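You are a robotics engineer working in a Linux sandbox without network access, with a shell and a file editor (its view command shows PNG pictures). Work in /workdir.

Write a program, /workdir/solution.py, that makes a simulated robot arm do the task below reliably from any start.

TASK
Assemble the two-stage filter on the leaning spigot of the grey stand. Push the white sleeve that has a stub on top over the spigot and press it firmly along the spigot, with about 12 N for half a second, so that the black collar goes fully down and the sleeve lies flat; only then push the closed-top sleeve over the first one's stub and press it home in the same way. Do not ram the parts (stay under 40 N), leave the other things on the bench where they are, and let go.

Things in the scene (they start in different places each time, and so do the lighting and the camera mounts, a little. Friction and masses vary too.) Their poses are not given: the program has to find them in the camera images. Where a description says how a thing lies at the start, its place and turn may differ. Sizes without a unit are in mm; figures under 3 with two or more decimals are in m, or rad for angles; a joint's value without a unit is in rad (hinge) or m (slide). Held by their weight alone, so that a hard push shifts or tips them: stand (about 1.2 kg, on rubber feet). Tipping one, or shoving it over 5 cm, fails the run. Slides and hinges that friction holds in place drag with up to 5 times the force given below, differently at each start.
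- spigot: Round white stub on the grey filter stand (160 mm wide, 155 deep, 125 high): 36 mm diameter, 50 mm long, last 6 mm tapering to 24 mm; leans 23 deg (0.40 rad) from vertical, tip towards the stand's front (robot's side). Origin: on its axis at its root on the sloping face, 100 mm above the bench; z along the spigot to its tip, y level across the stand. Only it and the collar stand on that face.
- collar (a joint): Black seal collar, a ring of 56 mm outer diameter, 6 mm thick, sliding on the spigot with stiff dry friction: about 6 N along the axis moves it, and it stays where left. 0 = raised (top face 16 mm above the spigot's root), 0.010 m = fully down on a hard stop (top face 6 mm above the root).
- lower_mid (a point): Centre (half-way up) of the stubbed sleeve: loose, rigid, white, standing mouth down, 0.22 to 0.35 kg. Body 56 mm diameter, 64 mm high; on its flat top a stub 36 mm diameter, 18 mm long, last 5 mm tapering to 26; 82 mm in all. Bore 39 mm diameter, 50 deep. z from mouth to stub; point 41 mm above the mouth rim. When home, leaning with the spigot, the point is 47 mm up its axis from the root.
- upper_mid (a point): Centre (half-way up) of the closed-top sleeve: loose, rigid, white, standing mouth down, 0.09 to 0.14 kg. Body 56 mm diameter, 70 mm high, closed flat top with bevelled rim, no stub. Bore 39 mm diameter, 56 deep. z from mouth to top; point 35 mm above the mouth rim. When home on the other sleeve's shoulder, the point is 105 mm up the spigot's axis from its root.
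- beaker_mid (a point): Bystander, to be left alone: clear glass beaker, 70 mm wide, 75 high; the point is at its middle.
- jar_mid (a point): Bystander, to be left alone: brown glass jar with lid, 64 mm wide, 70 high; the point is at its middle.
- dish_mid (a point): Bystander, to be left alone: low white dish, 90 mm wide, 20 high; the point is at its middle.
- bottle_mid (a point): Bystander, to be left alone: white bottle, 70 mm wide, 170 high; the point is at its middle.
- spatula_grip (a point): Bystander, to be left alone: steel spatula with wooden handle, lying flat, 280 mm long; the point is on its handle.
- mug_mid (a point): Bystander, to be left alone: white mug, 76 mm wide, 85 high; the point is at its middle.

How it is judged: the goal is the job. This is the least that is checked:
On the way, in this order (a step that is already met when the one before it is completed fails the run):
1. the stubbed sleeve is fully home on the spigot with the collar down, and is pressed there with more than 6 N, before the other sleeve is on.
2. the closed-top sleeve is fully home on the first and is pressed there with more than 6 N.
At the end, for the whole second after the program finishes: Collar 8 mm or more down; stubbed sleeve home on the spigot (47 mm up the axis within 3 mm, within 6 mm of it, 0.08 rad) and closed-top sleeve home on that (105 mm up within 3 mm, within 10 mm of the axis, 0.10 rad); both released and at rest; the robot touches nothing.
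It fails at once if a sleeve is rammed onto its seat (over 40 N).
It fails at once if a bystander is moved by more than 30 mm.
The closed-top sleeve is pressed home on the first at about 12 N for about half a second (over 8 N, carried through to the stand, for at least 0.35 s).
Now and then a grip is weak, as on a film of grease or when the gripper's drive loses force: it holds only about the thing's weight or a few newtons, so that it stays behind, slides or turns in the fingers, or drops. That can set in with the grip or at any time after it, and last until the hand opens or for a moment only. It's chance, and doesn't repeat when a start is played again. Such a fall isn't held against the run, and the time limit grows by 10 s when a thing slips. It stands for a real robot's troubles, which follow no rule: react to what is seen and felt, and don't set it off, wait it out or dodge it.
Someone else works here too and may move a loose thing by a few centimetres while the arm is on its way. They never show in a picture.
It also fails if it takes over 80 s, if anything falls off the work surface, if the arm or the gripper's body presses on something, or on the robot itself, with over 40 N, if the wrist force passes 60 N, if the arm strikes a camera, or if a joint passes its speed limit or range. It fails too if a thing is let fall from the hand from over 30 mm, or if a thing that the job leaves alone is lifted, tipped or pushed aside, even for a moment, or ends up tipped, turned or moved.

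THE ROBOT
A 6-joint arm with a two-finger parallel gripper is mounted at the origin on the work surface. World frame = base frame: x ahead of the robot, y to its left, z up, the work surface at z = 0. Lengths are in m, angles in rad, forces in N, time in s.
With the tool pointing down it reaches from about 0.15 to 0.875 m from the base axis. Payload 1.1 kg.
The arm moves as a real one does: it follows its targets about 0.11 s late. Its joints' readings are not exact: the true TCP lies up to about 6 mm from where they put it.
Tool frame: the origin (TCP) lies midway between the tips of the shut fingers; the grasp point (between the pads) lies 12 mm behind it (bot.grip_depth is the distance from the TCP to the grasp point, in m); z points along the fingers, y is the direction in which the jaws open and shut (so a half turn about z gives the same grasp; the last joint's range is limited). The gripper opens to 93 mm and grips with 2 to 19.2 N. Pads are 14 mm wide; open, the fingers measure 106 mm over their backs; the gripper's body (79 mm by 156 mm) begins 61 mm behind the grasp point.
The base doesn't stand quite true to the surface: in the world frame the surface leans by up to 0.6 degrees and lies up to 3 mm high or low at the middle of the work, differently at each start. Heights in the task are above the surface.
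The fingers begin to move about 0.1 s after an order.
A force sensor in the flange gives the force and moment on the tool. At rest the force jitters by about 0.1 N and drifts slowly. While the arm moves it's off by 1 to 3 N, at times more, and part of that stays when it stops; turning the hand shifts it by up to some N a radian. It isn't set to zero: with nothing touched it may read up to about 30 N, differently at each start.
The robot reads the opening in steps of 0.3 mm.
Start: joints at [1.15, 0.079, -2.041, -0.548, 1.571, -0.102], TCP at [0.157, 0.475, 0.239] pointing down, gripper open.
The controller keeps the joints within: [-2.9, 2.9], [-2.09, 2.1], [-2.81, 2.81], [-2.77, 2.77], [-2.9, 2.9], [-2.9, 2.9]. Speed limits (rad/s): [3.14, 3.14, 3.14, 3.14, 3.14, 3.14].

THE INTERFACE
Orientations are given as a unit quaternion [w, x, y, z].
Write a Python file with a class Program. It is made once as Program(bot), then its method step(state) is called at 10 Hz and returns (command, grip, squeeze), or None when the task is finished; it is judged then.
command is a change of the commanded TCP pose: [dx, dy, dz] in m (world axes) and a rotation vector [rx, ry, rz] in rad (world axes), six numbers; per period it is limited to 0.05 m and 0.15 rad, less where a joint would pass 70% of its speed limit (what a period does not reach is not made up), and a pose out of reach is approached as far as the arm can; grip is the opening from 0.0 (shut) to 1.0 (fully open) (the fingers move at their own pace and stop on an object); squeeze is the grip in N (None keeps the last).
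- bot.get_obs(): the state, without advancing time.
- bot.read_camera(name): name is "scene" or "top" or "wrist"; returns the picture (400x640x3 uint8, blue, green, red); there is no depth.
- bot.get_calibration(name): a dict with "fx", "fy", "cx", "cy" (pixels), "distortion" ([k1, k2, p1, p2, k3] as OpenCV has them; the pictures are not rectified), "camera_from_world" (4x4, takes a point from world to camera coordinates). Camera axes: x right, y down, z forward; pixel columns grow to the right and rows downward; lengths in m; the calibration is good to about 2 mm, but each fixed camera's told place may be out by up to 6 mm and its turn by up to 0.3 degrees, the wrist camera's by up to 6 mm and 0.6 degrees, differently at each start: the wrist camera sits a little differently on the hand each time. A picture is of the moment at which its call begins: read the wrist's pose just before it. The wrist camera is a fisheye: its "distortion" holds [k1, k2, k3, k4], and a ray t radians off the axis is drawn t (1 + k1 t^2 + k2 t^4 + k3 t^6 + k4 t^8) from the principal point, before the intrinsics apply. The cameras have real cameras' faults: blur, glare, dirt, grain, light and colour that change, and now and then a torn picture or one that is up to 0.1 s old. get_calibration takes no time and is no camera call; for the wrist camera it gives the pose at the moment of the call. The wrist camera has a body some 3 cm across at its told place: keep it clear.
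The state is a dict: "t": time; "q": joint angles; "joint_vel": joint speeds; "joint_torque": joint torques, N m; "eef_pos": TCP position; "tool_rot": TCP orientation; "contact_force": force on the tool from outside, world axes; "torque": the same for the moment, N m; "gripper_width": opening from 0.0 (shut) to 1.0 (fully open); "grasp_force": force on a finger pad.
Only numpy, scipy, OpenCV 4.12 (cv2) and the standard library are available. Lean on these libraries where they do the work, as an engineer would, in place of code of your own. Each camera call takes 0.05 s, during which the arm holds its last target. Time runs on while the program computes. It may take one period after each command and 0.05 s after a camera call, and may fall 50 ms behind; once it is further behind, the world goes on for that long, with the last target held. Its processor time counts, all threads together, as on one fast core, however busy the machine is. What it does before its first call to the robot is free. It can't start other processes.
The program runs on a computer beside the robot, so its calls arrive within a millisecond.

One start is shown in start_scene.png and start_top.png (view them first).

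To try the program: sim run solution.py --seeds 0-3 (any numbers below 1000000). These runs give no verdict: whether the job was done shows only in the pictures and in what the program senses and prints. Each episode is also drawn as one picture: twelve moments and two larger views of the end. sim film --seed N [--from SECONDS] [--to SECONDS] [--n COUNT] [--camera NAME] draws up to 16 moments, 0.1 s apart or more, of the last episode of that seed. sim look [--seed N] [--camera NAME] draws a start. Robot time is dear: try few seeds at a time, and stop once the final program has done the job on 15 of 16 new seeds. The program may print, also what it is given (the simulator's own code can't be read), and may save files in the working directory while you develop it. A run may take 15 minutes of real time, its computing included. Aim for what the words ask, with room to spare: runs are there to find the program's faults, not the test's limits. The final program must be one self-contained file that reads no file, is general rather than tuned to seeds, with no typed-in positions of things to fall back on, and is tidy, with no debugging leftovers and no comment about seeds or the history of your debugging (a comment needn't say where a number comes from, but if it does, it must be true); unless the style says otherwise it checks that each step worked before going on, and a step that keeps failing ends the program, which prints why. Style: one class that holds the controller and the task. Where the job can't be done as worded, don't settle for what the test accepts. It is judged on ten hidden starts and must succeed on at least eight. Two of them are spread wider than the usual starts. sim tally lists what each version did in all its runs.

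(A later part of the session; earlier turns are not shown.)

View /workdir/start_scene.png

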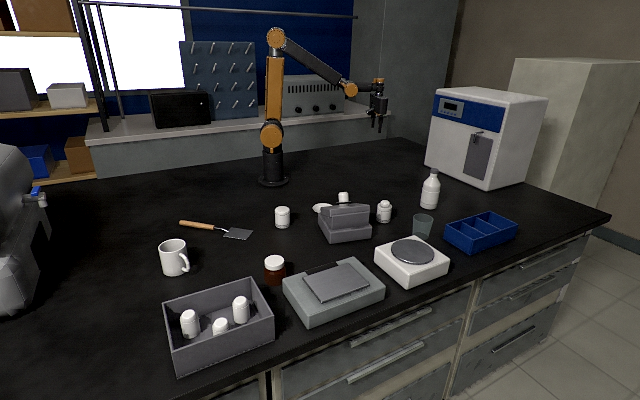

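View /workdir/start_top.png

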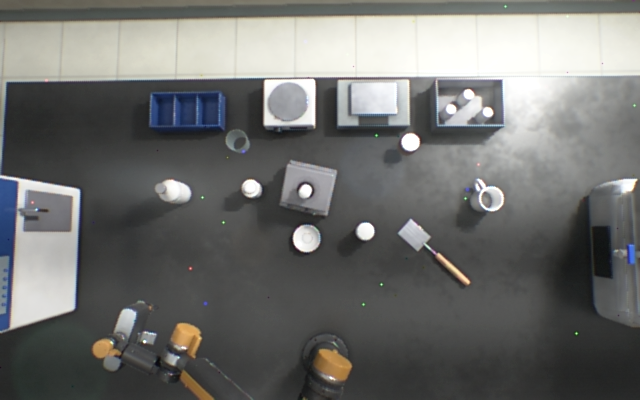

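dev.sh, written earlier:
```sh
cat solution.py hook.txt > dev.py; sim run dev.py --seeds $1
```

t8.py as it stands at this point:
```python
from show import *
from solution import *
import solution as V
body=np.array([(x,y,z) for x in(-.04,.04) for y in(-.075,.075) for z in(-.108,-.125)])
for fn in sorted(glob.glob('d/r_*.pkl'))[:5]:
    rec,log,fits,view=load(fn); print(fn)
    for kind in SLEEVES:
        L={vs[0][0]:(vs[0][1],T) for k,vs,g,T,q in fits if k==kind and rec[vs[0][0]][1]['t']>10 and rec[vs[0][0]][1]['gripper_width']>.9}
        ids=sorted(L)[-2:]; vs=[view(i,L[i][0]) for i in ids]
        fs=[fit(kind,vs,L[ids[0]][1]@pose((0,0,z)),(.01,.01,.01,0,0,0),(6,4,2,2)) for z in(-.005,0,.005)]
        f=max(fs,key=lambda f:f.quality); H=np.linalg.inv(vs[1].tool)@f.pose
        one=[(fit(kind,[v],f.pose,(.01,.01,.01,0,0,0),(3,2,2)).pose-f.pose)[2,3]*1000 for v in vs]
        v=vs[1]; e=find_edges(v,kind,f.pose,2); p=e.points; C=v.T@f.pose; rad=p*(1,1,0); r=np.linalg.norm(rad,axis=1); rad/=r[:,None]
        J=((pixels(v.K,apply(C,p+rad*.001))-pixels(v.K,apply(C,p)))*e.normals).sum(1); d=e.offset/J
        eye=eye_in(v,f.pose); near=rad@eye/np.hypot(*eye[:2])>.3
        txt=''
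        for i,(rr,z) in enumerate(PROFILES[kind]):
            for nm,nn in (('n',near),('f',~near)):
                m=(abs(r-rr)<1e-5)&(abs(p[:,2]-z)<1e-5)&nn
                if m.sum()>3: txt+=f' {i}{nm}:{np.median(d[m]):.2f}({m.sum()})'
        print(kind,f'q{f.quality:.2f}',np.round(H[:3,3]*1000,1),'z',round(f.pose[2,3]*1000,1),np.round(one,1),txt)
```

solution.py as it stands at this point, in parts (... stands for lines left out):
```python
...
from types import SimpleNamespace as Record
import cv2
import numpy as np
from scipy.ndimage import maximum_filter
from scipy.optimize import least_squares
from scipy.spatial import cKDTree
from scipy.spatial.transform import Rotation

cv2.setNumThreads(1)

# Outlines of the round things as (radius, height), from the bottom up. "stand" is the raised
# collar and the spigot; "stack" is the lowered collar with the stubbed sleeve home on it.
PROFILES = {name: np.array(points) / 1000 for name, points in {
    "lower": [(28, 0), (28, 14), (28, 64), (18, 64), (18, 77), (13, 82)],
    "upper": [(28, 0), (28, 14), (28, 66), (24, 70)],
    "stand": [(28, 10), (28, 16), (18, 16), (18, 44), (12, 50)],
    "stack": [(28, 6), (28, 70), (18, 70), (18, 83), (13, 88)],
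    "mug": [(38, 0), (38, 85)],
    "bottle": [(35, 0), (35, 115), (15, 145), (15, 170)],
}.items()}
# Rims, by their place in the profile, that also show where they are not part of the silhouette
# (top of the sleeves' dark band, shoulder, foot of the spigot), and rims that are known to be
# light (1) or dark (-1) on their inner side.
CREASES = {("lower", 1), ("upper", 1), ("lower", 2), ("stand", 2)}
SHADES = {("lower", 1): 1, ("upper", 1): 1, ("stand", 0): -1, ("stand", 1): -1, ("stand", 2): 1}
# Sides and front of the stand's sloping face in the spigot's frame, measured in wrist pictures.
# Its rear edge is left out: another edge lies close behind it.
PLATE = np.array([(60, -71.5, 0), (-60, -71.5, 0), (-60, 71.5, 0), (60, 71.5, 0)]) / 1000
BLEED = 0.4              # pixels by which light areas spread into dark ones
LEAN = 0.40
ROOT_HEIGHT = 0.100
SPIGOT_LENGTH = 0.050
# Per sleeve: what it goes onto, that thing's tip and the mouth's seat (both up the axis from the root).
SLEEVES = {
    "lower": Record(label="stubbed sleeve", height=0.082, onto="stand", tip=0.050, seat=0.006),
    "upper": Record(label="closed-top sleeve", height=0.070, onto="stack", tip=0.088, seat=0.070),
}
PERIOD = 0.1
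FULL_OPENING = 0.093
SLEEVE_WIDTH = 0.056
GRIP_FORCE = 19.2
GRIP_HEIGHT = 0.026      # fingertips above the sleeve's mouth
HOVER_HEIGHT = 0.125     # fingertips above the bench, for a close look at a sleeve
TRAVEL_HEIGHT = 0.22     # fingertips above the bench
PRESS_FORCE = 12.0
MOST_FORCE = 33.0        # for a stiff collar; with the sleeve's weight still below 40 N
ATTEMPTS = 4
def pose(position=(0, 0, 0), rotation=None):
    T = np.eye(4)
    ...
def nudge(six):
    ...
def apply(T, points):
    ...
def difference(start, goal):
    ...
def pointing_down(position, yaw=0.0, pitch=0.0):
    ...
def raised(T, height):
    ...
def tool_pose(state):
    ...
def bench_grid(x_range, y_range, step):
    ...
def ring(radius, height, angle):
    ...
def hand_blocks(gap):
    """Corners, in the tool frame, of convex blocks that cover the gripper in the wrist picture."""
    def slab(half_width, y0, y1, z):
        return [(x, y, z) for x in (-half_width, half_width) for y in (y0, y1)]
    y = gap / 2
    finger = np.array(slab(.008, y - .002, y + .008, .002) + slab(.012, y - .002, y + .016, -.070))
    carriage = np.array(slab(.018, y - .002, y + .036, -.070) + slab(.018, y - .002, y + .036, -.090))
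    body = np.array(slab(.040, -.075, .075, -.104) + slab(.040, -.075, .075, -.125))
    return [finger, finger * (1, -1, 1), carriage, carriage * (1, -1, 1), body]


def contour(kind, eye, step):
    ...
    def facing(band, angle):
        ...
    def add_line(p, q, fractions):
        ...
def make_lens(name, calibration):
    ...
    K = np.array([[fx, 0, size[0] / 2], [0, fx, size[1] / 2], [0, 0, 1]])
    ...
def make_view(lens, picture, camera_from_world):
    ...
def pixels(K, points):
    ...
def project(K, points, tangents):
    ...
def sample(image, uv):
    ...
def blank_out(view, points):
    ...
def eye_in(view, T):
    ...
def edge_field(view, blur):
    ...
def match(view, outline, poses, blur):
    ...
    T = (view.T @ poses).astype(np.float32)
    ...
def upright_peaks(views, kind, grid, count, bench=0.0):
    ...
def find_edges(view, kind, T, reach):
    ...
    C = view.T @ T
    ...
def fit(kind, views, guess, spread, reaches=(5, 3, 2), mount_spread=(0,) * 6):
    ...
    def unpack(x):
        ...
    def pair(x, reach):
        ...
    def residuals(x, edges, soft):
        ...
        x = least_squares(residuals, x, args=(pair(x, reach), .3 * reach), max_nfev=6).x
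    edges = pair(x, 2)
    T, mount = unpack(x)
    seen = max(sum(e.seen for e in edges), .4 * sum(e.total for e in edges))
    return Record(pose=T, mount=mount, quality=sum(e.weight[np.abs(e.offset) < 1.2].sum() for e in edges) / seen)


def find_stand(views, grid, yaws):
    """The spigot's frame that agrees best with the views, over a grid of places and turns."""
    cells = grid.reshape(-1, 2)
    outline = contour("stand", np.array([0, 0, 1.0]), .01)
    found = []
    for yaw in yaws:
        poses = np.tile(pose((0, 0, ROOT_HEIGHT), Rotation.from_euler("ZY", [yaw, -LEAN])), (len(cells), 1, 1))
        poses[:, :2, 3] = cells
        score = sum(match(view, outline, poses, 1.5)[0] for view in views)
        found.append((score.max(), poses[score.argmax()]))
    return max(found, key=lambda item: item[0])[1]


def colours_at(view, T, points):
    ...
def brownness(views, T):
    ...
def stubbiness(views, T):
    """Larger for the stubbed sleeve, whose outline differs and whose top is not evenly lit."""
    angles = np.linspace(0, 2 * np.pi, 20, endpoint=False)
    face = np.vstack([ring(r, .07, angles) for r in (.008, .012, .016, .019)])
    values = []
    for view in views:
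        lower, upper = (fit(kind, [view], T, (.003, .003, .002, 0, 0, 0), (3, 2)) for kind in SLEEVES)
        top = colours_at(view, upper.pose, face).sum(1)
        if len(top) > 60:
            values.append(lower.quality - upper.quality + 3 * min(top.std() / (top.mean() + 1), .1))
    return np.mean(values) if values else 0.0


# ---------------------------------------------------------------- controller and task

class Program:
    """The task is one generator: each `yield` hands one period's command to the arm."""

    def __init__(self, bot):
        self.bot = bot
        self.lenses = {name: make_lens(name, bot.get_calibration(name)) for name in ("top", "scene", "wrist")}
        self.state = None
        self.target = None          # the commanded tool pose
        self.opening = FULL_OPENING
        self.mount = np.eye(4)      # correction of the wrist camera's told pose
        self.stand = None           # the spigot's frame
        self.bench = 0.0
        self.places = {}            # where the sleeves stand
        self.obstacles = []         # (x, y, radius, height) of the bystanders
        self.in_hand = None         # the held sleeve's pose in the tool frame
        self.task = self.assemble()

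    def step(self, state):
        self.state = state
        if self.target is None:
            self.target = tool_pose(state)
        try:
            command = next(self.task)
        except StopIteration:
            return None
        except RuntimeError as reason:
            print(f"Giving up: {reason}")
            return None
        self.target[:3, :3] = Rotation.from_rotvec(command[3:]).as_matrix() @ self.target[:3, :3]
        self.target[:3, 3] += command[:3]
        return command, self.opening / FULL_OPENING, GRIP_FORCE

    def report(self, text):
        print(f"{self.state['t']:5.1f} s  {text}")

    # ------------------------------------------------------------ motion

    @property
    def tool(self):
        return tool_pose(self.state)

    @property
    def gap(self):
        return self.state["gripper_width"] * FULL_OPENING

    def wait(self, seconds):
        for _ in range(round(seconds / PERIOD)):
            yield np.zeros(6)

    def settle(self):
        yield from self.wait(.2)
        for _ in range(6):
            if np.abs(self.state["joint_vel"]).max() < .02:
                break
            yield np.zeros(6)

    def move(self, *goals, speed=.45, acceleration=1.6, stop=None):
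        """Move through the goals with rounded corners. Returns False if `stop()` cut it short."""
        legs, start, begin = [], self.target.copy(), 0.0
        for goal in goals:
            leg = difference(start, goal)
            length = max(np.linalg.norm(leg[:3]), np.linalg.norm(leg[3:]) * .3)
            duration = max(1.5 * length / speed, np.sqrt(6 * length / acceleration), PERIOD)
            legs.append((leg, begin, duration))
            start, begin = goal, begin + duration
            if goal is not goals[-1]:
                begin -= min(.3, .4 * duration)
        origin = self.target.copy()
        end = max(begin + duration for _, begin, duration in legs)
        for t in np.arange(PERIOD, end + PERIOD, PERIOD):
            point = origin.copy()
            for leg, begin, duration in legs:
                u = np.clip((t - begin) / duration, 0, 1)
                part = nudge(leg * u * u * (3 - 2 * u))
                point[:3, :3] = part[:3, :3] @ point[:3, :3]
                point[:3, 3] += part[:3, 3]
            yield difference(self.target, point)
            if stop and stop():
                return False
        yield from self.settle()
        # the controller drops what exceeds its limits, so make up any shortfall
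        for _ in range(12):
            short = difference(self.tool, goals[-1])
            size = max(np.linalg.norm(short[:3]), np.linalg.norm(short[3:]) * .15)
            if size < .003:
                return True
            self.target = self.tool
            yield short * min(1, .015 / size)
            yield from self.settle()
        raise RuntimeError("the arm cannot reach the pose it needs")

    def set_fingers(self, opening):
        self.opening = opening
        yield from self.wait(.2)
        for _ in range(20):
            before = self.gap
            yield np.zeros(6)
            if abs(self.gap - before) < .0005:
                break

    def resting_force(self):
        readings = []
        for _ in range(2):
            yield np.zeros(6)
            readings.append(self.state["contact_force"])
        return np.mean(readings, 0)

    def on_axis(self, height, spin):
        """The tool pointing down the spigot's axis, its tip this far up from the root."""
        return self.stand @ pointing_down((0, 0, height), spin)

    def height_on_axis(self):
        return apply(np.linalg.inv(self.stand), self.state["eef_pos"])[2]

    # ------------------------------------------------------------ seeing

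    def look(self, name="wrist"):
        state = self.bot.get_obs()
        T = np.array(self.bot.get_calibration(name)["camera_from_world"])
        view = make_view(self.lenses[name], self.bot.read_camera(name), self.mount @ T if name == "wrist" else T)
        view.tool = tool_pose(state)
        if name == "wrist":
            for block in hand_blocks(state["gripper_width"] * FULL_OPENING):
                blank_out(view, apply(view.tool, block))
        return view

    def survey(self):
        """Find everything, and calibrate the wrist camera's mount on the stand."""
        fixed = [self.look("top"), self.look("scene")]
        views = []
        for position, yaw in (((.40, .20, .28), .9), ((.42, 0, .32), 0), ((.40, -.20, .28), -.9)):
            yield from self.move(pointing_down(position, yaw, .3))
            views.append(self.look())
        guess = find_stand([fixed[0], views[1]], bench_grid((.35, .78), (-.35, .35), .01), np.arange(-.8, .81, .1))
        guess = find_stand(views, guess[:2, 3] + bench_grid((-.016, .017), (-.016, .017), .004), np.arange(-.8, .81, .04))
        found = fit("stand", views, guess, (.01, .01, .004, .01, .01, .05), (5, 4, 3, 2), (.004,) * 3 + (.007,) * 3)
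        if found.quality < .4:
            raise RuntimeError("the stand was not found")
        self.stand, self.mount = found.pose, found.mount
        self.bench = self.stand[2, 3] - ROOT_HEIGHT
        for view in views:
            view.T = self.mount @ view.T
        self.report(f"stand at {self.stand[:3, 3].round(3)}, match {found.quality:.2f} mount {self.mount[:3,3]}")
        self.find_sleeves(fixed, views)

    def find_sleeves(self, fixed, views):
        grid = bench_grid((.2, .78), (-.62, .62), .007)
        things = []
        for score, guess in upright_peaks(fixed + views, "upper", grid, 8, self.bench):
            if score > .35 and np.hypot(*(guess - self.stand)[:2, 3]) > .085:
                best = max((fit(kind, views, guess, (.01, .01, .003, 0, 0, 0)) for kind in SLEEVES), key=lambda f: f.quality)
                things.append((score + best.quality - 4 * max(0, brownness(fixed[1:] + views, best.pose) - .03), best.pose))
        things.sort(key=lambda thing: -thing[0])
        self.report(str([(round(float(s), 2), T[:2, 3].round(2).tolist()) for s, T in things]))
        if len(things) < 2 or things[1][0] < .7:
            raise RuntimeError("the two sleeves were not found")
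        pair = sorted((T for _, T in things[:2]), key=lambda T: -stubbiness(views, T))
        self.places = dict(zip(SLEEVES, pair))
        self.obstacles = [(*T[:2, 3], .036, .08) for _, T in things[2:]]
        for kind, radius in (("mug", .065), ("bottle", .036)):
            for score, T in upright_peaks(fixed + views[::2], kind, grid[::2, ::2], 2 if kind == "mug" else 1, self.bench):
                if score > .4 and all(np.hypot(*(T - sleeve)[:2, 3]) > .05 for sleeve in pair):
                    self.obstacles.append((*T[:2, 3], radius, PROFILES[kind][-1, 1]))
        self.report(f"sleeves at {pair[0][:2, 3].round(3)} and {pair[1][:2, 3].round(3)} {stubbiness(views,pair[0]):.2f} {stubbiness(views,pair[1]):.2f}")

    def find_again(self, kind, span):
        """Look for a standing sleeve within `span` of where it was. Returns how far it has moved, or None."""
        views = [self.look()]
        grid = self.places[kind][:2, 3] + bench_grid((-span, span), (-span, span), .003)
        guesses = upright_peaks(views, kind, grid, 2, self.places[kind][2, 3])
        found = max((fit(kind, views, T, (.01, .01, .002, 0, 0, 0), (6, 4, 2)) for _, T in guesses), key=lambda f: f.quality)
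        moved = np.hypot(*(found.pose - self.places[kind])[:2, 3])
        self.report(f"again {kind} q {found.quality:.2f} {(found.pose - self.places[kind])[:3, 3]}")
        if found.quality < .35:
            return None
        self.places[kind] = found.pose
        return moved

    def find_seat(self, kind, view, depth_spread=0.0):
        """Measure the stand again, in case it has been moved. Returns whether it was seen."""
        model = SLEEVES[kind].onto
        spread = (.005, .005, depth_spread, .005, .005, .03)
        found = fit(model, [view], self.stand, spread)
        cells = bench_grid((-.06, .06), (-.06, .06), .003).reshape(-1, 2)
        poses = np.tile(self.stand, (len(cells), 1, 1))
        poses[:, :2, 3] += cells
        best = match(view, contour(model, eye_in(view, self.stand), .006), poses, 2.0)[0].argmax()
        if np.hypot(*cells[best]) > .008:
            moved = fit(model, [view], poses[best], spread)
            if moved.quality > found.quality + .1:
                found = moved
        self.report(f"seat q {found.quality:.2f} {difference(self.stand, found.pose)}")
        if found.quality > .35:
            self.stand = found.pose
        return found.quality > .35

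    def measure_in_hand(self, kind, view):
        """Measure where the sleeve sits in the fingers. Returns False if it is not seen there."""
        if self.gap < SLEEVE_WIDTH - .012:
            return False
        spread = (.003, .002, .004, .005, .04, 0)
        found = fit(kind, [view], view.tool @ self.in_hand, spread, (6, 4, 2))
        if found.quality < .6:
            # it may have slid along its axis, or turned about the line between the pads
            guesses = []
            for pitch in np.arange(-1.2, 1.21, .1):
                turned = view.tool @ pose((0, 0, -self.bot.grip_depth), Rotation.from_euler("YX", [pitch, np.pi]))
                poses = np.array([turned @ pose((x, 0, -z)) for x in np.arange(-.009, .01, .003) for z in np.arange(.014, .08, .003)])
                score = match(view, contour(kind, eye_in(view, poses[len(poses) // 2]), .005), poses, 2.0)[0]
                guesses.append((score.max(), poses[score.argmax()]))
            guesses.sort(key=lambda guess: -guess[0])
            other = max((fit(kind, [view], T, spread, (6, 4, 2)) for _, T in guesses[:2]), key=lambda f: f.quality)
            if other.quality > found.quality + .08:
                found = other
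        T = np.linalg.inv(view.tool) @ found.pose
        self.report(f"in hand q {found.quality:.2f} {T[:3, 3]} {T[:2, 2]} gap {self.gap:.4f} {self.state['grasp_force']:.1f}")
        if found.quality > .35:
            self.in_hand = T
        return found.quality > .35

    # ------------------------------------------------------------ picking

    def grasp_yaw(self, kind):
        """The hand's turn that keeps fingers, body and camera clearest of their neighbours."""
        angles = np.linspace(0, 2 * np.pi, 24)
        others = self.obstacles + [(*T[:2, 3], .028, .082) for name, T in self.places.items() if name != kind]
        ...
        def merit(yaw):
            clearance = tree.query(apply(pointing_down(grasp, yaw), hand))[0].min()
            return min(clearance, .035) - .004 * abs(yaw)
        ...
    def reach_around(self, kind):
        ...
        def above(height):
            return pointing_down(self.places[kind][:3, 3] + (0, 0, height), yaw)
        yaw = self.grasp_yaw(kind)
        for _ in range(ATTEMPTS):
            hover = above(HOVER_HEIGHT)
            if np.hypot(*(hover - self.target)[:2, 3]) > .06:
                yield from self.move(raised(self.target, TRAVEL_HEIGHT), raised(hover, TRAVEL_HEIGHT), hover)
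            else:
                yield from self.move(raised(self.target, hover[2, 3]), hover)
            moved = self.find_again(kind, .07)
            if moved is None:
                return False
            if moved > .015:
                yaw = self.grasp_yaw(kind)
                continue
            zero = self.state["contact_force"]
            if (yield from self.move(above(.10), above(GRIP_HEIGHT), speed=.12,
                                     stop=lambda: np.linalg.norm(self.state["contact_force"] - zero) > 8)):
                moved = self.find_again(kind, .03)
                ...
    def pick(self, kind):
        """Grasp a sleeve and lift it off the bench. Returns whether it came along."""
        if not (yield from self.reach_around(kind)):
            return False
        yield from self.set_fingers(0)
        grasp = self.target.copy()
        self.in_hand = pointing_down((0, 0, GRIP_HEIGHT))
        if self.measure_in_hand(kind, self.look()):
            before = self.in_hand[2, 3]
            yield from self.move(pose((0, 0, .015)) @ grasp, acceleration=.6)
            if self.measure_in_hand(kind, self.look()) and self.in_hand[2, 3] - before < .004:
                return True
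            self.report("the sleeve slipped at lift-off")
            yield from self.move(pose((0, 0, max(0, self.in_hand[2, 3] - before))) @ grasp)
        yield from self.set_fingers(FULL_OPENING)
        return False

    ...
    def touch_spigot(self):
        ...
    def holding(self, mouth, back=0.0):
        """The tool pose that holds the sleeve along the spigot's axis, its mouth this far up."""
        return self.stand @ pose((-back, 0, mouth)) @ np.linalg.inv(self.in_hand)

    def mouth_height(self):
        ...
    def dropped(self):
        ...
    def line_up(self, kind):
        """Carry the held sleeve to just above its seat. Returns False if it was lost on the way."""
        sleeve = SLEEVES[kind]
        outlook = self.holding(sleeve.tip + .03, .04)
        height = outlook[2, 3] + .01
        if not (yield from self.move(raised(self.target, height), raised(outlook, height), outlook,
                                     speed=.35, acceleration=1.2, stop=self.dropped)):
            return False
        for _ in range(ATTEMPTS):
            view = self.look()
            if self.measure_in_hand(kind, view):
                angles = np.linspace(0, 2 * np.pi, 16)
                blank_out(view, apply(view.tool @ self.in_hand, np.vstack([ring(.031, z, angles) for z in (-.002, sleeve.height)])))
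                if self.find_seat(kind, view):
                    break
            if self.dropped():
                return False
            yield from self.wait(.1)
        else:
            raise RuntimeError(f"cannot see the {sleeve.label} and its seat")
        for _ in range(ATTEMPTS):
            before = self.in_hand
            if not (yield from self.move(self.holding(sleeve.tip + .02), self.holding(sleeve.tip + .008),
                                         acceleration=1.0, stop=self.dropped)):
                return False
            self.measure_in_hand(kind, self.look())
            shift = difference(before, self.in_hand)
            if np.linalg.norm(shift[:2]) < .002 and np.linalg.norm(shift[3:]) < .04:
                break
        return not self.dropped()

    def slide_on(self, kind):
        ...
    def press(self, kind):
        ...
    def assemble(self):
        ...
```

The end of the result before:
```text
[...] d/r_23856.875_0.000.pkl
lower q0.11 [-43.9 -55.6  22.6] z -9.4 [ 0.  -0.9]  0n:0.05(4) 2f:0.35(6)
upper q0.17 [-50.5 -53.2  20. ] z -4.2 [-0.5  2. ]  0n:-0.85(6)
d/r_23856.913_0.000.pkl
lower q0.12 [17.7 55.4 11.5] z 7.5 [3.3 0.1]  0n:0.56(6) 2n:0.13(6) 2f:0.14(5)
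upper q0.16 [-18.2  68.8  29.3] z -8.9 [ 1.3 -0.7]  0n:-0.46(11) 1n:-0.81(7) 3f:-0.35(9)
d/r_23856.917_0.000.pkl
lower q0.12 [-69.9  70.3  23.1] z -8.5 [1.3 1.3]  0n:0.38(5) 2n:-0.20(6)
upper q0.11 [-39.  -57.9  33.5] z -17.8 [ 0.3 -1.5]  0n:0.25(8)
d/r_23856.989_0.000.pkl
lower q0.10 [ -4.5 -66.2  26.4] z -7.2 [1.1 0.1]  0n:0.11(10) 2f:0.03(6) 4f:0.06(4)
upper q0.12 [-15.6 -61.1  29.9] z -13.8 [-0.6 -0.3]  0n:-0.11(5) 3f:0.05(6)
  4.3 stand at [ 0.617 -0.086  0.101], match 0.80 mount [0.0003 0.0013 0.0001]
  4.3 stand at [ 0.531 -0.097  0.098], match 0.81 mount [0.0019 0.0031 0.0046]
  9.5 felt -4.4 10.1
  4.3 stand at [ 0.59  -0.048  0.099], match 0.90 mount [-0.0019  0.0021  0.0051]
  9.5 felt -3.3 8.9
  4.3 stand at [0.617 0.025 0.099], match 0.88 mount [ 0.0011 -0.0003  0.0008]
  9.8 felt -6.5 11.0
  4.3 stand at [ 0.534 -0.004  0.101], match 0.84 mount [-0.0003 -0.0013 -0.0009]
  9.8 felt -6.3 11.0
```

```bash
cd /workdir; sed -i 's/for k,vs,g,T,q in fits if k==kind/for k,vs,g,T,q in sorted(fits,key=lambda f:f[4]) if k==kind/' t8.py; python3 t8.py
```

```text
d/r_23659.171_0.000.pkl
lower q0.69 [-0.2  1.1 28. ] z -5.2 [-0.5  0.2]  0n:-0.08(21) 1n:0.17(18) 2n:0.33(21) 2f:-0.01(24) 4f:0.10(17)
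upper q0.86 [-2.2  0.4 31.6] z -5.8 [-2.1  0.2]  0n:-0.45(22) 1n:0.17(16) 2f:0.03(32)
d/r_23856.875_0.000.pkl
lower q0.66 [ 0.9 -0.6 24.8] z -11.6 [-0.4  0.5]  0n:-0.55(19) 1n:0.07(21) 2n:0.36(16) 2f:0.02(22) 4f:0.26(13)
upper q0.73 [-0.6  0.1 26. ] z -10.1 [-3.5  0. ]  0n:-0.33(19) 1n:-0.09(20) 2f:0.05(21) 3f:0.22(7)
d/r_23856.913_0.000.pkl
lower q0.71 [ 1.4  0.9 24.5] z -5.5 [-0.3  0.4]  0n:-1.10(21) 1n:-0.20(21) 2n:0.40(20) 2f:0.03(22) 4f:0.10(16)
upper q0.83 [-0.   0.4 26. ] z -5.5 [-2.  -0.3]  0n:-0.80(23) 1n:0.13(21) 2f:-0.01(29) 3f:0.07(5)
d/r_23856.917_0.000.pkl
lower q0.71 [ 1.7  0.3 22.2] z -7.6 [-1.6 -0.4]  0n:-0.74(20) 1n:-0.40(21) 2n:0.18(17) 2f:-0.09(21) 4f:-0.03(15) 5f:0.32(5)
upper q0.80 [ 0.  -0.8 23.6] z -7.9 [-3.1 -0. ]  0n:-0.55(21) 1n:0.02(22) 2f:-0.03(24) 3f:0.04(8)
d/r_23856.989_0.000.pkl
lower q0.70 [ 1.7  0.7 23.9] z -4.7 [-1.1  0.1]  0n:-0.23(19) 1n:0.03(22) 2n:0.14(18) 2f:-0.06(22) 4f:0.07(12) 5f:0.05(4)
upper q0.83 [ 0.4  0.1 25.2] z -9.0 [-2.4  0.2]  0n:-0.20(20) 1n:0.08(22) 2f:-0.12(24) 3f:0.15(8)
```

```bash
cd /workdir; python3 - <<'E'
s=open('solution.py').read()
def rep(a,b,n=1):
    global s
    assert s.count(a)>=1,a
    s=s.replace(a,b)
def between(a,b,new):
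    global s
    i=s.index(a); j=s.index(b,i); s=s[:i]+new+s[j:]
rep("[(60, -71.5, 0), (-60, -71.5, 0), (-60, 71.5, 0), (60, 71.5, 0)]","[(60, -72.6, 0), (-60.5, -72.6, 0), (-60.5, 72.6, 0), (60, 72.6, 0)]")
rep('[(28, 0), (28, 14)','[(27.5, 0), (28, 14)')
rep('''    body = np.array(slab(.040, -.075, .075, -.104) + slab(.040, -.075, .075, -.125))
    return [finger, finger * (1, -1, 1), carriage, carriage * (1, -1, 1), body]''','''    body = np.array(slab(.040, -.075, .075, -.107) + slab(.040, -.075, .075, -.125))
    return body, [finger, finger * (1, -1, 1), carriage, carriage * (1, -1, 1)]''')
rep('''"""Corners, in the tool frame, of convex blocks that cover the gripper in the wrist picture."""''','''"""Corners, in the tool frame, of convex blocks that cover the gripper's body and its fingers."""''')
between("    def look(","    def survey(",'''    def look(self, name="wrist", close=False):
        """Take a picture. In a `close` one a sleeve stands in front of the fingers, so they are not masked."""
        state = self.bot.get_obs()
        told = np.array(self.bot.get_calibration(name)["camera_from_world"])
        view = make_view(self.lenses[name], self.bot.read_camera(name), told)
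        view.tool = tool_pose(state)
        if name == "wrist":
            body, fingers = hand_blocks(state["gripper_width"] * FULL_OPENING)
            for block in [body] + ([] if close else fingers):
                blank_out(view, apply(view.tool, block))
            view.T = self.mount @ told
        return view

''')
rep('''def find_stand(views''','''def best_fit(kind, views, guesses, spread):
    return max((fit(kind, views, guess, spread, (6, 4, 2)) for guess in guesses), key=lambda found: found.quality)


def find_stand(views''')
between("    def find_again(","    def find_seat(",'''    def find_again(self, kind, close=False):
        """Look for a standing sleeve around where it was. Returns how far it has moved, or None."""
        views, before = [self.look(close=close)], self.places[kind]
        span, step = (.03, .002) if close else (.07, .003)
        grid = before[:2, 3] + bench_grid((-span, span), (-span, span), step)
        guesses = [T for _, T in upright_peaks(views, kind, grid, 2, before[2, 3])]
        guesses += [before @ pose((0, 0, z)) for z in ((-.004, 0, .004) if close else (0,))]
        found = best_fit(kind, views, guesses, (.01, .01, .004 if close else .0003, 0, 0, 0))
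        self.report(f"again {kind} q {found.quality:.2f} {(found.pose - before)[:3, 3]}")
        if found.quality < .35:
            return None
        self.places[kind] = found.pose
        return np.hypot(*(found.pose - before)[:2, 3])

''')
between("    def measure_in_hand(","    # ------------------------------------------------------------ picking",'''    def measure_in_hand(self, kind, view=None):
        """Measure where the sleeve sits in the fingers. Returns False if it is not seen there."""
        if self.dropped():
            return False
        view = view or self.look(close=True)
        before = view.tool @ self.in_hand
        found = best_fit(kind, [view], [before @ pose((0, 0, z)) for z in (0, -.004, .004)], (.003, .002, .004, .003, 0, 0))
        # One picture shows a turn between the pads poorly, so believe in one only if it fits clearly better.
        guesses = [before]
        if found.quality < .65:
            options = []
            for pitch in np.arange(-1.2, 1.21, .1):
                turned = view.tool @ pose((0, 0, -self.bot.grip_depth), Rotation.from_euler("YX", [pitch, np.pi]))
                poses = np.array([turned @ pose((x, 0, -z)) for z in np.arange(.014, .08, .003) for x in np.arange(-.009, .01, .003)])
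                score = match(view, contour(kind, eye_in(view, poses[len(poses) // 2]), .005), poses, 2.0)[0]
                options.append((score.max(), poses[score.argmax()]))
            guesses += [T for _, T in sorted(options, key=lambda option: -option[0])[:3]]
        slipped = best_fit(kind, [view], guesses, (.003, .002, .004, .003, .06, 0))
        shift = difference(found.pose, slipped.pose)
        if slipped.quality > found.quality + .08 and (np.linalg.norm(shift[:3]) > .005 or np.linalg.norm(shift[3:]) > .06):
            found = slipped
        T = np.linalg.inv(view.tool) @ found.pose
        self.report(f"in hand q {found.quality:.2f} {slipped.quality:.2f} {T[:3, 3]} {T[:2, 2]} gap {self.gap:.4f} {self.state['grasp_force']:.1f}")
        if found.quality > .35:
            self.in_hand = T
        return found.quality > .35

''')
rep("self.find_again(kind, .07)","self.find_again(kind)")
rep("self.find_again(kind, .03)","self.find_again(kind, close=True)")
rep("self.measure_in_hand(kind, self.look())","self.measure_in_hand(kind)")
rep('''        self.in_hand = pointing_down((0, 0, GRIP_HEIGHT))
''','''        self.in_hand = pointing_down((np.linalg.inv(self.tool) @ self.places[kind])[:3, 3] * (1, 0, 1))
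''')
rep('''            view = self.look()
            if self.measure_in_hand(kind, view):''','''            view = self.look(close=True)
            if self.measure_in_hand(kind, view):''')
rep("    def on_axis(self, height, spin):","    def on_axis(self, height):")
rep("pointing_down((0, 0, height), spin)","pointing_down((0, 0, height), self.spin)")
import re
s=re.sub(r"self\.on_axis\(([^()]*), 0\)",r"self.on_axis(\1)",s)
rep("        self.bench = 0.0\n","        self.spin = -np.pi / 2      # the hand's turn about the spigot\n        self.bench = 0.0\n")
rep("return self.stand @ pose((-back, 0, mouth)) @ np.linalg.inv(self.in_hand)","return self.stand @ pose((0, 0, mouth), Rotation.from_euler(\"z\", self.spin)) @ pose((-back, 0, 0)) @ np.linalg.inv(self.in_hand)")
rep('''        outlook = self.holding(sleeve.tip + .03, .04)
''','''        # with the jaws along the slope, the sleeve's weight cannot turn it between the pads
        self.spin = np.copysign(np.pi / 2, self.target[:3, 0] @ self.stand[:3, 1])
        outlook = self.holding(sleeve.tip + .03, .045)
''')
rep("return min(clearance, .035) - .004 * abs(yaw)","return min(clearance, .035) - .004 * abs(abs(yaw) - np.pi / 2) - .002 * abs(yaw - self.spin)")
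open('solution.py','w').write(s)
E
mkdir -p old; mv d/r_* old/; sh dev.sh 14-21 | cut -c1-170
```

```text
seed 14: ran (49.09 s, 1.69 s of it while the program computed)
  peaks (forces smoothed over 0.04 s; joint_speed as a share of its limit): {'wrist_N': 15.84, 'joint_speed': 0.41}
  printed:
      4.3 s  stand at [ 0.616 -0.13   0.1  ], match 0.83 mount [0.0013 0.0028 0.0035]
      4.3 s  [(1.53, [0.44, 0.3]), (1.46, [0.37, -0.19]), (0.82, [0.7, 0.3]), (0.78, [0.47, 0.46]), (0.2, [0.66, -0.3])]
      4.3 s  sleeves at [0.437 0.305] and [ 0.369 -0.189] -0.04 -0.26
      6.9 s  seat q 0.75 [-0.0003 -0.0011 -0.0017  0.0013  0.0017 -0.0031]
      9.5 s  felt -2.1 9.0
     12.5 s  again lower q 0.50 [ 0.0022 -0.0021  0.    ]
     13.9 s  again lower q 0.54 [0.0005 0.0008 0.0007]
     14.4 s  in hand q 0.52 0.53 [-0.0005  0.0002  0.0266] [ 0.     -0.0006] gap 0.0550 19.0
     15.1 s  in hand q 0.52 0.53 [-0.0004  0.0002  0.0264] [ 0.     -0.0011] gap 0.0550 19.0
     18.0 s  in hand q 0.72 0.69 [-0.0011  0.0002  0.0271] [-0.     -0.0014] gap 0.0550 19.0
     18.0 s  seat q 0.83 [ 0.0007 -0.0002  0.0002 -0.0007  0.0007  0.0018]
     18.8 s  in hand q 0.71 0.70 [-0.0012  0.0003  0.0271] [-0.     -0.0019] gap 0.0550 19.0
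     21.9 s  in hand q 0.62 0.70 [-0.0015  0.0004  0.0272] [ 0.     -0.0025] gap 0.0550 19.0
     21.9 s  mouth 16.4 [-3.2988  1.7629  9.3466]
     28.3 s  pressed the stubbed sleeve with 15 N, -0.5 mm from home
     30.5 s  again upper q 0.81 [ 0.0015 -0.0004 -0.0001]
     32.0 s  again upper q 0.91 [ 0.0001  0.0015 -0.001 ]
     32.4 s  in hand q 0.85 0.85 [-0.0009  0.0006  0.0281] [0.     0.0002] gap 0.0553 19.0
     33.1 s  in hand q 0.87 0.85 [-0.0003  0.0005  0.0354] [0.     0.0007] gap 0.0547 5.4
     33.1 s  the sleeve slipped at lift-off
     34.9 s  again upper q 0.91 [-0.0004 -0.0017 -0.0001]
     36.4 s  again upper q 0.92 [ 0.0001  0.0012 -0.0002]
     36.8 s  in hand q 0.84 0.83 [-0.0007  0.0006  0.0274] [-0.      0.0002] gap 0.0545 19.2
     37.5 s  in hand q 0.86 0.85 [-0.0006  0.0006  0.0274] [-0.      0.0004] gap 0.0545 19.2
     39.5 s  in hand q 0.87 0.86 [-0.0003  0.0003  0.0265] [0.     0.0005] gap 0.0545 19.2
     39.5 s  seat q 0.57 [ 0.0003 -0.0007  0.0001  0.0014 -0.0033 -0.0048]
     40.4 s  in hand q 0.88 0.88 [-0.0007  0.0003  0.0268] [-0.      0.0005] gap 0.0545 19.2
     42.9 s  in hand q 0.86 0.86 [-0.0007  0.0004  0.0267] [0.     0.0005] gap 0.0545 19.2
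     42.9 s  mouth 69.2 [-2.9836  0.7001  6.5284]
     47.2 s  pressed the closed-top sleeve with 12 N, -0.7 mm from home
    d/r_24057.268_0.000
seed 15: ran (44.78 s, 1.77 s of it while the program computed)
  peaks (forces smoothed over 0.04 s; joint_speed as a share of its limit): {'wrist_N': 13.32, 'joint_speed': 0.63}
  printed:
      4.3 s  stand at [0.601 0.135 0.1  ], match 0.85 mount [-0.0024  0.0009  0.0036]
      4.3 s  [(1.52, [0.37, 0.3]), (1.41, [0.44, -0.17]), (0.93, [0.57, 0.48]), (0.75, [0.7, 0.26]), (0.71, [0.63, -0.55]), (0.67, [0.66, -0.31]), (0.66, [0.42, -0.04])]
      4.3 s  sleeves at [0.368 0.298] and [ 0.435 -0.169] 0.09 -0.05
      7.5 s  seat q 0.74 [ 0.0003 -0.0038 -0.001   0.0016  0.0017  0.0021]
     10.3 s  felt -5.2 9.8
     12.8 s  again lower q 0.54 [ 0.0035 -0.0039  0.0001]
     14.3 s  again lower q 0.63 [ 0.0016 -0.0003  0.0027]
     14.7 s  in hand q 0.60 0.60 [ 0.0006 -0.0017  0.0244] [-0.     -0.0015] gap 0.0553 19.0
     15.5 s  in hand q 0.57 0.58 [ 0.0009 -0.0017  0.0243] [-0.     -0.0029] gap 0.0553 19.0
     17.5 s  in hand q 0.67 0.77 [ 0.0005 -0.0019  0.0244] [ 0.    -0.003] gap 0.0553 19.0
     17.5 s  seat q 0.78 [ 0.0003 -0.0001  0.0001 -0.0008  0.0002  0.004 ]
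     18.4 s  in hand q 0.65 0.76 [ 0.0002 -0.0018  0.0247] [ 0.     -0.0034] gap 0.0553 19.0
     21.6 s  in hand q 0.66 0.77 [ 0.0002 -0.0017  0.0246] [-0.     -0.0039] gap 0.0553 19.1
     21.6 s  mouth 16.3 [-3.3332 -2.8199  8.9764]
     27.6 s  pressed the stubbed sleeve with 13 N, -0.0 mm from home
     30.1 s  again upper q 0.48 [ 0.0026 -0.001  -0.    ]
     31.6 s  again upper q 0.84 [ 0.0012  0.0007 -0.0064]
     32.0 s  in hand q 0.84 0.83 [-0.0001 -0.0015  0.0333] [ 0.     -0.0005] gap 0.0564 19.2
     32.7 s  in hand q 0.83 0.83 [-0.0001 -0.0014  0.0333] [ 0.     -0.0009] gap 0.0564 19.2
     35.3 s  in hand q 0.95 0.95 [ 0.0003 -0.0018  0.0328] [-0.     -0.0013] gap 0.0564 19.2
     35.3 s  seat q 0.72 [-0.0009 -0.0018 -0.0001 -0.0023 -0.0006 -0.0005]
     36.2 s  in hand q 0.94 0.94 [-0.     -0.0017  0.033 ] [-0.    -0.002] gap 0.0564 19.2
     38.7 s  in hand q 0.93 0.93 [-0.     -0.0016  0.033 ] [-0.     -0.0027] gap 0.0564 19.2
     38.7 s  mouth 69.2 [-2.3841  0.9056  5.7835]
     42.9 s  pressed the closed-top sleeve with 12 N, -0.1 mm from home
    d/r_24057.197_0.000
seed 16: ran (45.13 s, 1.48 s of it while the program computed)
  peaks (forces smoothed over 0.04 s; joint_speed as a share of its limit): {'wrist_N': 16.83, 'joint_speed': 0.66}; upsets: ['lower_stage was moved 20 mm at 11.4 s']
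  printed:
      4.3 s  stand at [0.51  0.106 0.102], match 0.84 mount [-0.0019  0.0044  0.0019]
      4.3 s  [(1.61, [0.49, 0.28]), (1.35, [0.37, -0.2]), (0.91, [0.53, 0.53]), (0.9, [0.67, 0.3]), (0.66, [0.29, -0.17]), (0.43, [0.68, -0.28])]
      4.3 s  sleeves at [ 0.37  -0.203] and [0.494 0.283] 0.20 -0.16
      7.2 s  seat q 0.75 [-0.0017 -0.0004 -0.0014 -0.001   0.0026 -0.0021]
      9.9 s  felt -3.3 11.9
     12.5 s  again lower q 0.67 [ 0.0219 -0.0043 -0.    ]
     13.7 s  again lower q 0.66 [ 0.0001  0.0002 -0.    ]
     15.2 s  again lower q 0.76 [-0.0002  0.0003  0.0003]
     15.6 s  in hand q 0.73 0.79 [-0.0002  0.0004  0.0267] [ 0.     -0.0006] gap 0.0562 19.2
     16.3 s  in hand q 0.75 0.83 [-0.0001  0.0004  0.0267] [ 0.     -0.0012] gap 0.0562 19.2
     18.9 s  in hand q 0.70 0.74 [-0.0002  0.0003  0.0266] [ 0.     -0.0013] gap 0.0562 19.2
     18.9 s  seat q 0.71 [ 0.0004  0.0002  0.0002 -0.0038  0.0015  0.0081]
     19.8 s  in hand q 0.62 0.70 [-0.0004  0.0003  0.027 ] [ 0.     -0.0017] gap 0.0562 19.2
     23.3 s  in hand q 0.68 0.72 [-0.0002  0.0004  0.027 ] [ 0.     -0.0026] gap 0.0562 19.2
     23.3 s  mouth 12.9 [-4.1358  0.9654 11.5162]
     29.1 s  pressed the stubbed sleeve with 16 N, -0.2 mm from home
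     31.2 s  again upper q 0.77 [ 0.0003 -0.0012 -0.    ]
     32.6 s  again upper q 0.85 [0.0008 0.0009 0.    ]
     33.1 s  in hand q 0.73 0.75 [-0.0005  0.0007  0.027 ] [-0.     -0.0011] gap 0.0550 19.1
     33.7 s  in hand q 0.82 0.82 [-0.0005  0.0007  0.0269] [-0.     -0.0022] gap 0.0550 19.1
     35.6 s  in hand q 0.72 0.90 [0.0008 0.0004 0.0351] [-0.     -0.0022] gap 0.0547 10.0
     35.6 s  seat q 0.72 [-0.0005 -0.0014 -0.0002 -0.0008  0.0003 -0.002 ]
     36.4 s  in hand q 0.89 0.89 [-0.001   0.0007  0.0362] [-0.     -0.0025] gap 0.0547 10.0
     39.2 s  in hand q 0.87 0.86 [-0.0011  0.0008  0.0338] [-0.    -0.003] gap 0.0547 10.0
     39.2 s  mouth 68.3 [-0.2099  0.4258  2.6397]
     43.2 s  pressed the closed-top sleeve with 13 N, -0.3 mm from home
    d/r_24057.465_0.000
seed 17: ran (43.26 s, 1.46 s of it while the program computed)
  peaks (forces smoothed over 0.04 s; joint_speed as a share of its limit): {'wrist_N': 18.86, 'joint_speed': 0.58}
  printed:
      4.3 s  stand at [ 0.539 -0.111  0.099], match 0.86 mount [-0.0012  0.0014  0.003 ]
      4.3 s  [(1.5, [0.37, 0.22]), (1.38, [0.52, -0.26]), (1.06, [0.58, 0.49]), (0.79, [0.7, 0.32]), (0.6, [0.58, -0.47]), (0.51, [0.6, -0.54]), (0.15, [0.7, -0.3])]
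      4.3 s  sleeves at [0.372 0.219] and [ 0.516 -0.262] -0.09 -0.12
      7.0 s  seat q 0.40 [-0.0016 -0.0032  0.0011  0.0027  0.0001 -0.0093]
      9.7 s  felt -2.6 12.5
     12.3 s  again lower q 0.51 [-0.0023 -0.0099  0.0001]
     13.7 s  again lower q 0.73 [0.0013 0.0006 0.0057]
     14.2 s  in hand q 0.69 0.71 [-0.0001 -0.0005  0.0216] [ 0.     -0.0007] gap 0.0556 18.9
     14.8 s  in hand q 0.71 0.72 [-0.0002 -0.0005  0.0217] [-0.     -0.0012] gap 0.0556 18.9
     17.1 s  in hand q 0.74 0.78 [-0.0008 -0.0007  0.0221] [ 0.    -0.001] gap 0.0556 18.9
     17.1 s  seat q 0.90 [-0.0037 -0.0003 -0.0016 -0.0059  0.0019  0.0149]
     17.9 s  in hand q 0.69 0.67 [-0.0011 -0.0007  0.0226] [-0.     -0.0008] gap 0.0556 18.9
     21.0 s  in hand q 0.77 0.77 [-0.0011 -0.0007  0.0226] [-0.    -0.001] gap 0.0556 18.9
     21.0 s  mouth 17.4 [-5.8491  1.0553 11.8715]
     27.1 s  pressed the stubbed sleeve with 16 N, -0.1 mm from home
     29.2 s  again upper q 0.87 [-0.0038  0.0014  0.0001]
     30.7 s  again upper q 0.93 [ 0.001  -0.0002  0.0035]
     31.1 s  in hand q 0.92 0.92 [ 0.0007 -0.0005  0.0237] [-0.     -0.0007] gap 0.0547 19.1
     31.8 s  in hand q 0.91 0.91 [ 0.0007 -0.0005  0.0238] [-0.     -0.0013] gap 0.0547 19.1
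     33.8 s  in hand q 0.84 0.82 [ 0.0007 -0.0008  0.0234] [ 0.     -0.0018] gap 0.0547 19.1
     33.8 s  seat q 0.76 [-0.0007 -0.0015 -0.0002 -0.0063 -0.0004  0.011 ]
     34.7 s  in hand q 0.77 0.74 [-0.0002 -0.0011  0.0253] [ 0.     -0.0026] gap 0.0547 19.1
     37.2 s  in hand q 0.81 0.80 [ 0.0001 -0.0009  0.0241] [ 0.     -0.0033] gap 0.0547 19.2
     37.2 s  mouth 70.8 [-4.2878  1.2677 13.5991]
     41.4 s  pressed the closed-top sleeve with 13 N, -0.2 mm from home
    d/r_24057.458_0.000
seed 18: ran (46.11 s, 1.36 s of it while the program computed)
  peaks (forces smoothed over 0.04 s; joint_speed as a share of its limit): {'wrist_N': 16.46, 'joint_speed': 0.7}; upsets: ['lower_stage was moved 35 mm at 11.3 s']
  printed:
      4.3 s  stand at [ 0.561 -0.032  0.102], match 0.89 mount [0.0002 0.0044 0.0013]
      4.3 s  [(1.51, [0.57, 0.2]), (1.04, [0.36, -0.42]), (0.82, [0.68, 0.3]), (0.78, [0.36, 0.05]), (0.75, [0.48, 0.45]), (0.26, [0.68, -0.33])]
      4.3 s  sleeves at [0.571 0.2  ] and [ 0.364 -0.415] 0.13 -0.13
      7.0 s  seat q 0.76 [-0.0015  0.0011 -0.0029  0.0016 -0.0014 -0.0048]
      9.6 s  felt -2.2 10.2
     11.9 s  again lower q 0.59 [ 0.0307  0.0144 -0.0001]
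     12.7 s  again lower q 0.63 [-0.0006 -0.0004 -0.0001]
     14.2 s  again lower q 0.70 [ 0.0013  0.0023 -0.0018]
     15.0 s  in hand q 0.67 0.67 [-0.0006  0.001   0.027 ] [-0.     -0.0005] gap 0.0550 18.9
     15.7 s  in hand q 0.68 0.67 [-0.0007  0.0011  0.0274] [-0.     -0.0011] gap 0.0550 18.9
     17.6 s  in hand q 0.69 0.72 [-0.0005  0.0007  0.0269] [-0.     -0.0016] gap 0.0547 19.2
     17.6 s  seat q 0.85 [ 0.0008  0.      0.0003  0.0028 -0.0021 -0.0042]
     18.5 s  in hand q 0.67 0.68 [-0.0008  0.0009  0.0269] [-0.     -0.0023] gap 0.0547 19.2
     21.5 s  in hand q 0.67 0.64 [-0.001   0.0011  0.027 ] [-0.     -0.0032] gap 0.0547 19.2
     21.5 s  mouth 16.3 [-3.4806 -0.8035  8.5092]
     28.2 s  pressed the stubbed sleeve with 16 N, -0.8 mm from home
     30.9 s  again upper q 0.78 [ 0.0016  0.002  -0.0001]
     32.3 s  again upper q 0.86 [ 0.0003  0.002  -0.0018]
     33.2 s  in hand q 0.77 0.75 [-0.0005  0.0014  0.027 ] [-0.      0.0002] gap 0.0556 19.2
     33.8 s  in hand q 0.79 0.77 [-0.001   0.0016  0.0292] [-0.      0.0004] gap 0.0556 19.2
     36.8 s  in hand q 0.93 0.93 [-0.0001  0.0008  0.0265] [0.     0.0003] gap 0.0556 19.2
     36.8 s  seat q 0.67 [ 0.0006 -0.0023  0.0005 -0.0041 -0.0017  0.0064]
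     37.6 s  in hand q 0.87 0.87 [-0.0006  0.001   0.0268] [ 0. -0.] gap 0.0556 19.2
     40.2 s  in hand q 0.88 0.88 [-0.0005  0.001   0.0266] [ 0.     -0.0006] gap 0.0556 19.2
     40.2 s  mouth 69.0 [-1.7448  2.3184  7.2408]
     44.2 s  pressed the closed-top sleeve with 13 N, -1.0 mm from home
    d/r_24101.007_0.000
seed 19: ran (44.38 s, 1.78 s of it while the program computed)
  peaks (forces smoothed over 0.04 s; joint_speed as a share of its limit): {'wrist_N': 16.88, 'joint_speed': 0.7}
  printed:
      4.3 s  stand at [0.498 0.137 0.099], match 0.84 mount [-0.0041  0.0027  0.0044]
      4.3 s  [(1.46, [0.35, 0.29]), (1.46, [0.51, -0.25]), (0.86, [0.56, 0.47]), (0.83, [0.66, 0.32]), (0.63, [0.57, -0.47]), (0.24, [0.68, -0.28])]
      4.3 s  sleeves at [0.349 0.286] and [ 0.509 -0.246] -0.01 -0.07
      7.4 s  seat q 0.83 [-0.0046  0.001  -0.0026  0.0005  0.0033  0.0018]
      9.9 s  felt -1.2 12.2
     12.2 s  again lower q 0.59 [-0.0034 -0.0016  0.0001]
     13.6 s  again lower q 0.69 [0.0016 0.0002 0.0038]
     14.1 s  in hand q 0.64 0.64 [-0.0006  0.0013  0.0228] [ 0.    -0.001] gap 0.0564 19.2
     14.8 s  in hand q 0.67 0.68 [-0.0008  0.0013  0.0229] [-0.     -0.0018] gap 0.0564 19.2
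     16.7 s  in hand q 0.72 0.76 [-0.0011  0.0011  0.0232] [ 0.     -0.0021] gap 0.0564 19.2
     16.7 s  seat q 0.84 [ 0.0009 -0.0002  0.0004 -0.0015  0.0026  0.0081]
     17.6 s  in hand q 0.63 0.68 [-0.0015  0.0012  0.0239] [-0.     -0.0022] gap 0.0564 19.2
     20.8 s  in hand q 0.62 0.67 [-0.0016  0.0012  0.0234] [-0.     -0.0023] gap 0.0564 19.2
     20.8 s  mouth 15.3 [-2.6994 -2.413  11.3171]
     26.7 s  pressed the stubbed sleeve with 16 N, -0.4 mm from home
     29.4 s  again upper q 0.88 [-0.0003  0.0026 -0.    ]
     30.9 s  again upper q 0.94 [ 0.001   0.0019 -0.0013]
     31.6 s  in hand q 0.94 0.94 [-0.0007  0.0016  0.0268] [-0.     -0.0007] gap 0.0564 19.2
     32.3 s  in hand q 0.95 0.95 [-0.0006  0.0016  0.0268] [-0.     -0.0013] gap 0.0564 19.2
     35.1 s  in hand q 0.74 0.74 [-0.0001  0.0011  0.0263] [-0.     -0.0016] gap 0.0564 19.2
     35.1 s  seat q 0.71 [-0.0006 -0.0033  0.0001 -0.001   0.001  -0.0002]
     36.0 s  in hand q 0.76 0.76 [-0.0008  0.001   0.0269] [-0.     -0.0018] gap 0.0564 19.2
     38.4 s  in hand q 0.78 0.77 [-0.0011  0.0011  0.027 ] [-0.    -0.002] gap 0.0564 19.2
     38.4 s  mouth 70.1 [-0.5582  3.6431  5.4555]
     42.5 s  pressed the closed-top sleeve with 12 N, -0.4 mm from home
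    d/r_24102.032_0.000
seed 20: ran (43.8 s, 1.85 s of it while the program computed)
  peaks (forces smoothed over 0.04 s; joint_speed as a share of its limit): {'wrist_N': 16.54, 'joint_speed': 0.6}; upsets: ['lower_stage was moved 26 mm at 6.8 s']
  printed:
      4.3 s  stand at [0.549 0.013 0.1  ], match 0.87 mount [0.001  0.0035 0.0021]
      4.3 s  [(1.28, [0.45, -0.38]), (1.24, [0.58, 0.18]), (0.96, [0.57, 0.46]), (0.84, [0.67, 0.27]), (0.72, [0.5, -0.53]), (0.69, [0.45, -0.32]), (0.5, [0.5, -0.46]), (
      4.3 s  sleeves at [0.584 0.177] and [ 0.45  -0.382] 0.31 -0.06
      7.1 s  seat q 0.88 [-0.0001 -0.004  -0.0039 -0.0022 -0.0005  0.0113]
      9.4 s  felt 0.6 13.5
     11.6 s  again lower q 0.61 [-0.0218  0.0096 -0.0001]
     12.2 s  again lower q 0.61 [ 0.0002 -0.0004 -0.0001]
     13.7 s  again lower q 0.66 [ 0.0007  0.0007 -0.0002]
     14.1 s  in hand q 0.61 0.59 [-0.001  -0.0004  0.0267] [ 0.     -0.0004] gap 0.0553 19.0
     14.9 s  in hand q 0.53 0.67 [-0.0045 -0.0006  0.0271] [ 0.    -0.001] gap 0.0545 19.4
     16.9 s  in hand q 0.79 0.79 [-0.0032 -0.0005  0.0286] [-0.0701  0.0008] gap 0.0545 19.4
     16.9 s  seat q 0.85 [ 0.0006 -0.      0.0002 -0.     -0.0011  0.0045]
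     17.9 s  in hand q 0.78 0.75 [-0.0034 -0.0005  0.0286] [-0.0701  0.0014] gap 0.0545 19.4
     20.8 s  in hand q 0.75 0.75 [-0.0031 -0.0006  0.0283] [-0.0701  0.0019] gap 0.0545 19.3
     20.8 s  mouth 18.5 [-2.7107  0.4291  6.1631]
     27.1 s  pressed the stubbed sleeve with 16 N, -0.2 mm from home
     29.6 s  again upper q 0.91 [-0.0011  0.0002 -0.    ]
     31.1 s  again upper q 0.96 [0.0004 0.0002 0.0004]
     31.6 s  in hand q 0.95 0.95 [-0.     -0.0004  0.0261] [ 0. -0.] gap 0.0545 19.2
     32.2 s  in hand q 0.95 0.94 [-0.     -0.0004  0.0262] [ 0. -0.] gap 0.0545 19.2
     35.0 s  in hand q 0.87 0.88 [ 0.0003 -0.0005  0.0267] [ 0.     -0.0005] gap 0.0547 7.3
     35.0 s  seat q 0.80 [-0.0002 -0.0001 -0.0001  0.0017 -0.0018  0.003 ]
     35.9 s  in hand q 0.85 0.85 [ 0.0001 -0.0005  0.0326] [-0.     -0.0008] gap 0.0547 19.2
     37.8 s  in hand q 0.89 0.88 [ 0.0001 -0.0005  0.0327] [-0.     -0.0011] gap 0.0547 19.2
     37.8 s  mouth 71.5 [-2.9792  0.6091  9.015 ]
     41.9 s  pressed the closed-top sleeve with 12 N, -0.2 mm from home
    d/r_24109.803_0.000
seed 21: ran (45.6 s, 1.6 s of it while the program computed)
  peaks (forces smoothed over 0.04 s; joint_speed as a share of its limit): {'wrist_N': 16.61, 'joint_speed': 0.63}
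  printed:
      4.3 s  stand at [ 0.519 -0.101  0.099], match 0.81 mount [0.0004 0.0013 0.0027]
      4.3 s  [(1.53, [0.47, 0.39]), (1.36, [0.56, -0.37]), (0.92, [0.57, 0.48]), (0.86, [0.68, 0.35]), (0.64, [0.55, -0.46]), (0.3, [0.68, -0.3])]
      4.3 s  sleeves at [0.469 0.389] and [ 0.558 -0.371] 0.08 -0.11
      7.0 s  seat q 0.81 [-0.0037 -0.0027 -0.0006  0.0023  0.003  -0.0013]
      9.5 s  felt -0.8 10.6
     12.5 s  again lower q 0.66 [-0.0017 -0.0113  0.0001]
     13.9 s  again lower q 0.72 [0.0009 0.0006 0.0033]
     14.4 s  in hand q 0.72 0.70 [-0.0006 -0.0017  0.0237] [ 0.    -0.001] gap 0.0553 19.1
     15.0 s  in hand q 0.71 0.69 [-0.0005 -0.0017  0.0235] [-0.     -0.0016] gap 0.0553 19.1
     17.8 s  in hand q 0.65 0.75 [-0.0014 -0.0019  0.0245] [ 0.     -0.0016] gap 0.0553 19.1
     17.8 s  seat q 0.81 [ 0.0011 -0.0006  0.0005 -0.0006  0.0026  0.0048]
     18.8 s  in hand q 0.61 0.65 [-0.0016 -0.0018  0.0249] [ 0.     -0.0017] gap 0.0553 19.1
     21.8 s  in hand q 0.69 0.67 [-0.0017 -0.0017  0.0246] [ 0.     -0.0021] gap 0.0553 19.2
     21.8 s  mouth 17.5 [-4.292  -1.4416 12.1202]
     28.8 s  pressed the stubbed sleeve with 16 N, -1.2 mm from home
     31.1 s  again upper q 0.87 [-0.0029  0.0028 -0.    ]
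     32.6 s  again upper q 0.88 [0.0008 0.     0.0025]
     33.0 s  in hand q 0.93 0.93 [ 0.0006 -0.0012  0.0243] [-0.    -0.001] gap 0.0550 19.8
     33.7 s  in hand q 0.96 0.95 [ 0.0008 -0.0011  0.0242] [-0.    -0.002] gap 0.0550 19.8
     36.1 s  in hand q 0.86 0.85 [ 0.0008 -0.0015  0.024 ] [ 0.     -0.0027] gap 0.0550 19.8
     36.1 s  seat q 0.75 [ 0.001  -0.003   0.0007 -0.0043  0.0005  0.0042]
     37.0 s  in hand q 0.84 0.85 [ 0.0002 -0.0015  0.0244] [ 0.    -0.003] gap 0.0550 19.8
     39.5 s  in hand q 0.83 0.82 [ 0.0002 -0.0015  0.0244] [-0.     -0.0036] gap 0.0550 19.9
     39.5 s  mouth 69.5 [-4.1365  2.2319 12.0248]
     43.7 s  pressed the closed-top sleeve with 14 N, -1.5 mm from home
    d/r_24116.911_0.000
seed 14 drawn, picture: /workdir/pics/film_20_14.png
seed 15 drawn, picture: /workdir/pics/film_20_15.png
seed 16 drawn, picture: /workdir/pics/film_20_16.png
seed 17 drawn, picture: /workdir/pics/film_20_17.png
seed 18 drawn, picture: /workdir/pics/film_20_18.png
seed 19 drawn, picture: /workdir/pics/film_20_19.png
seed 20 drawn, picture: /workdir/pics/film_20_20.png
seed 21 drawn, picture: /workdir/pics/film_20_21.png
8 run
```

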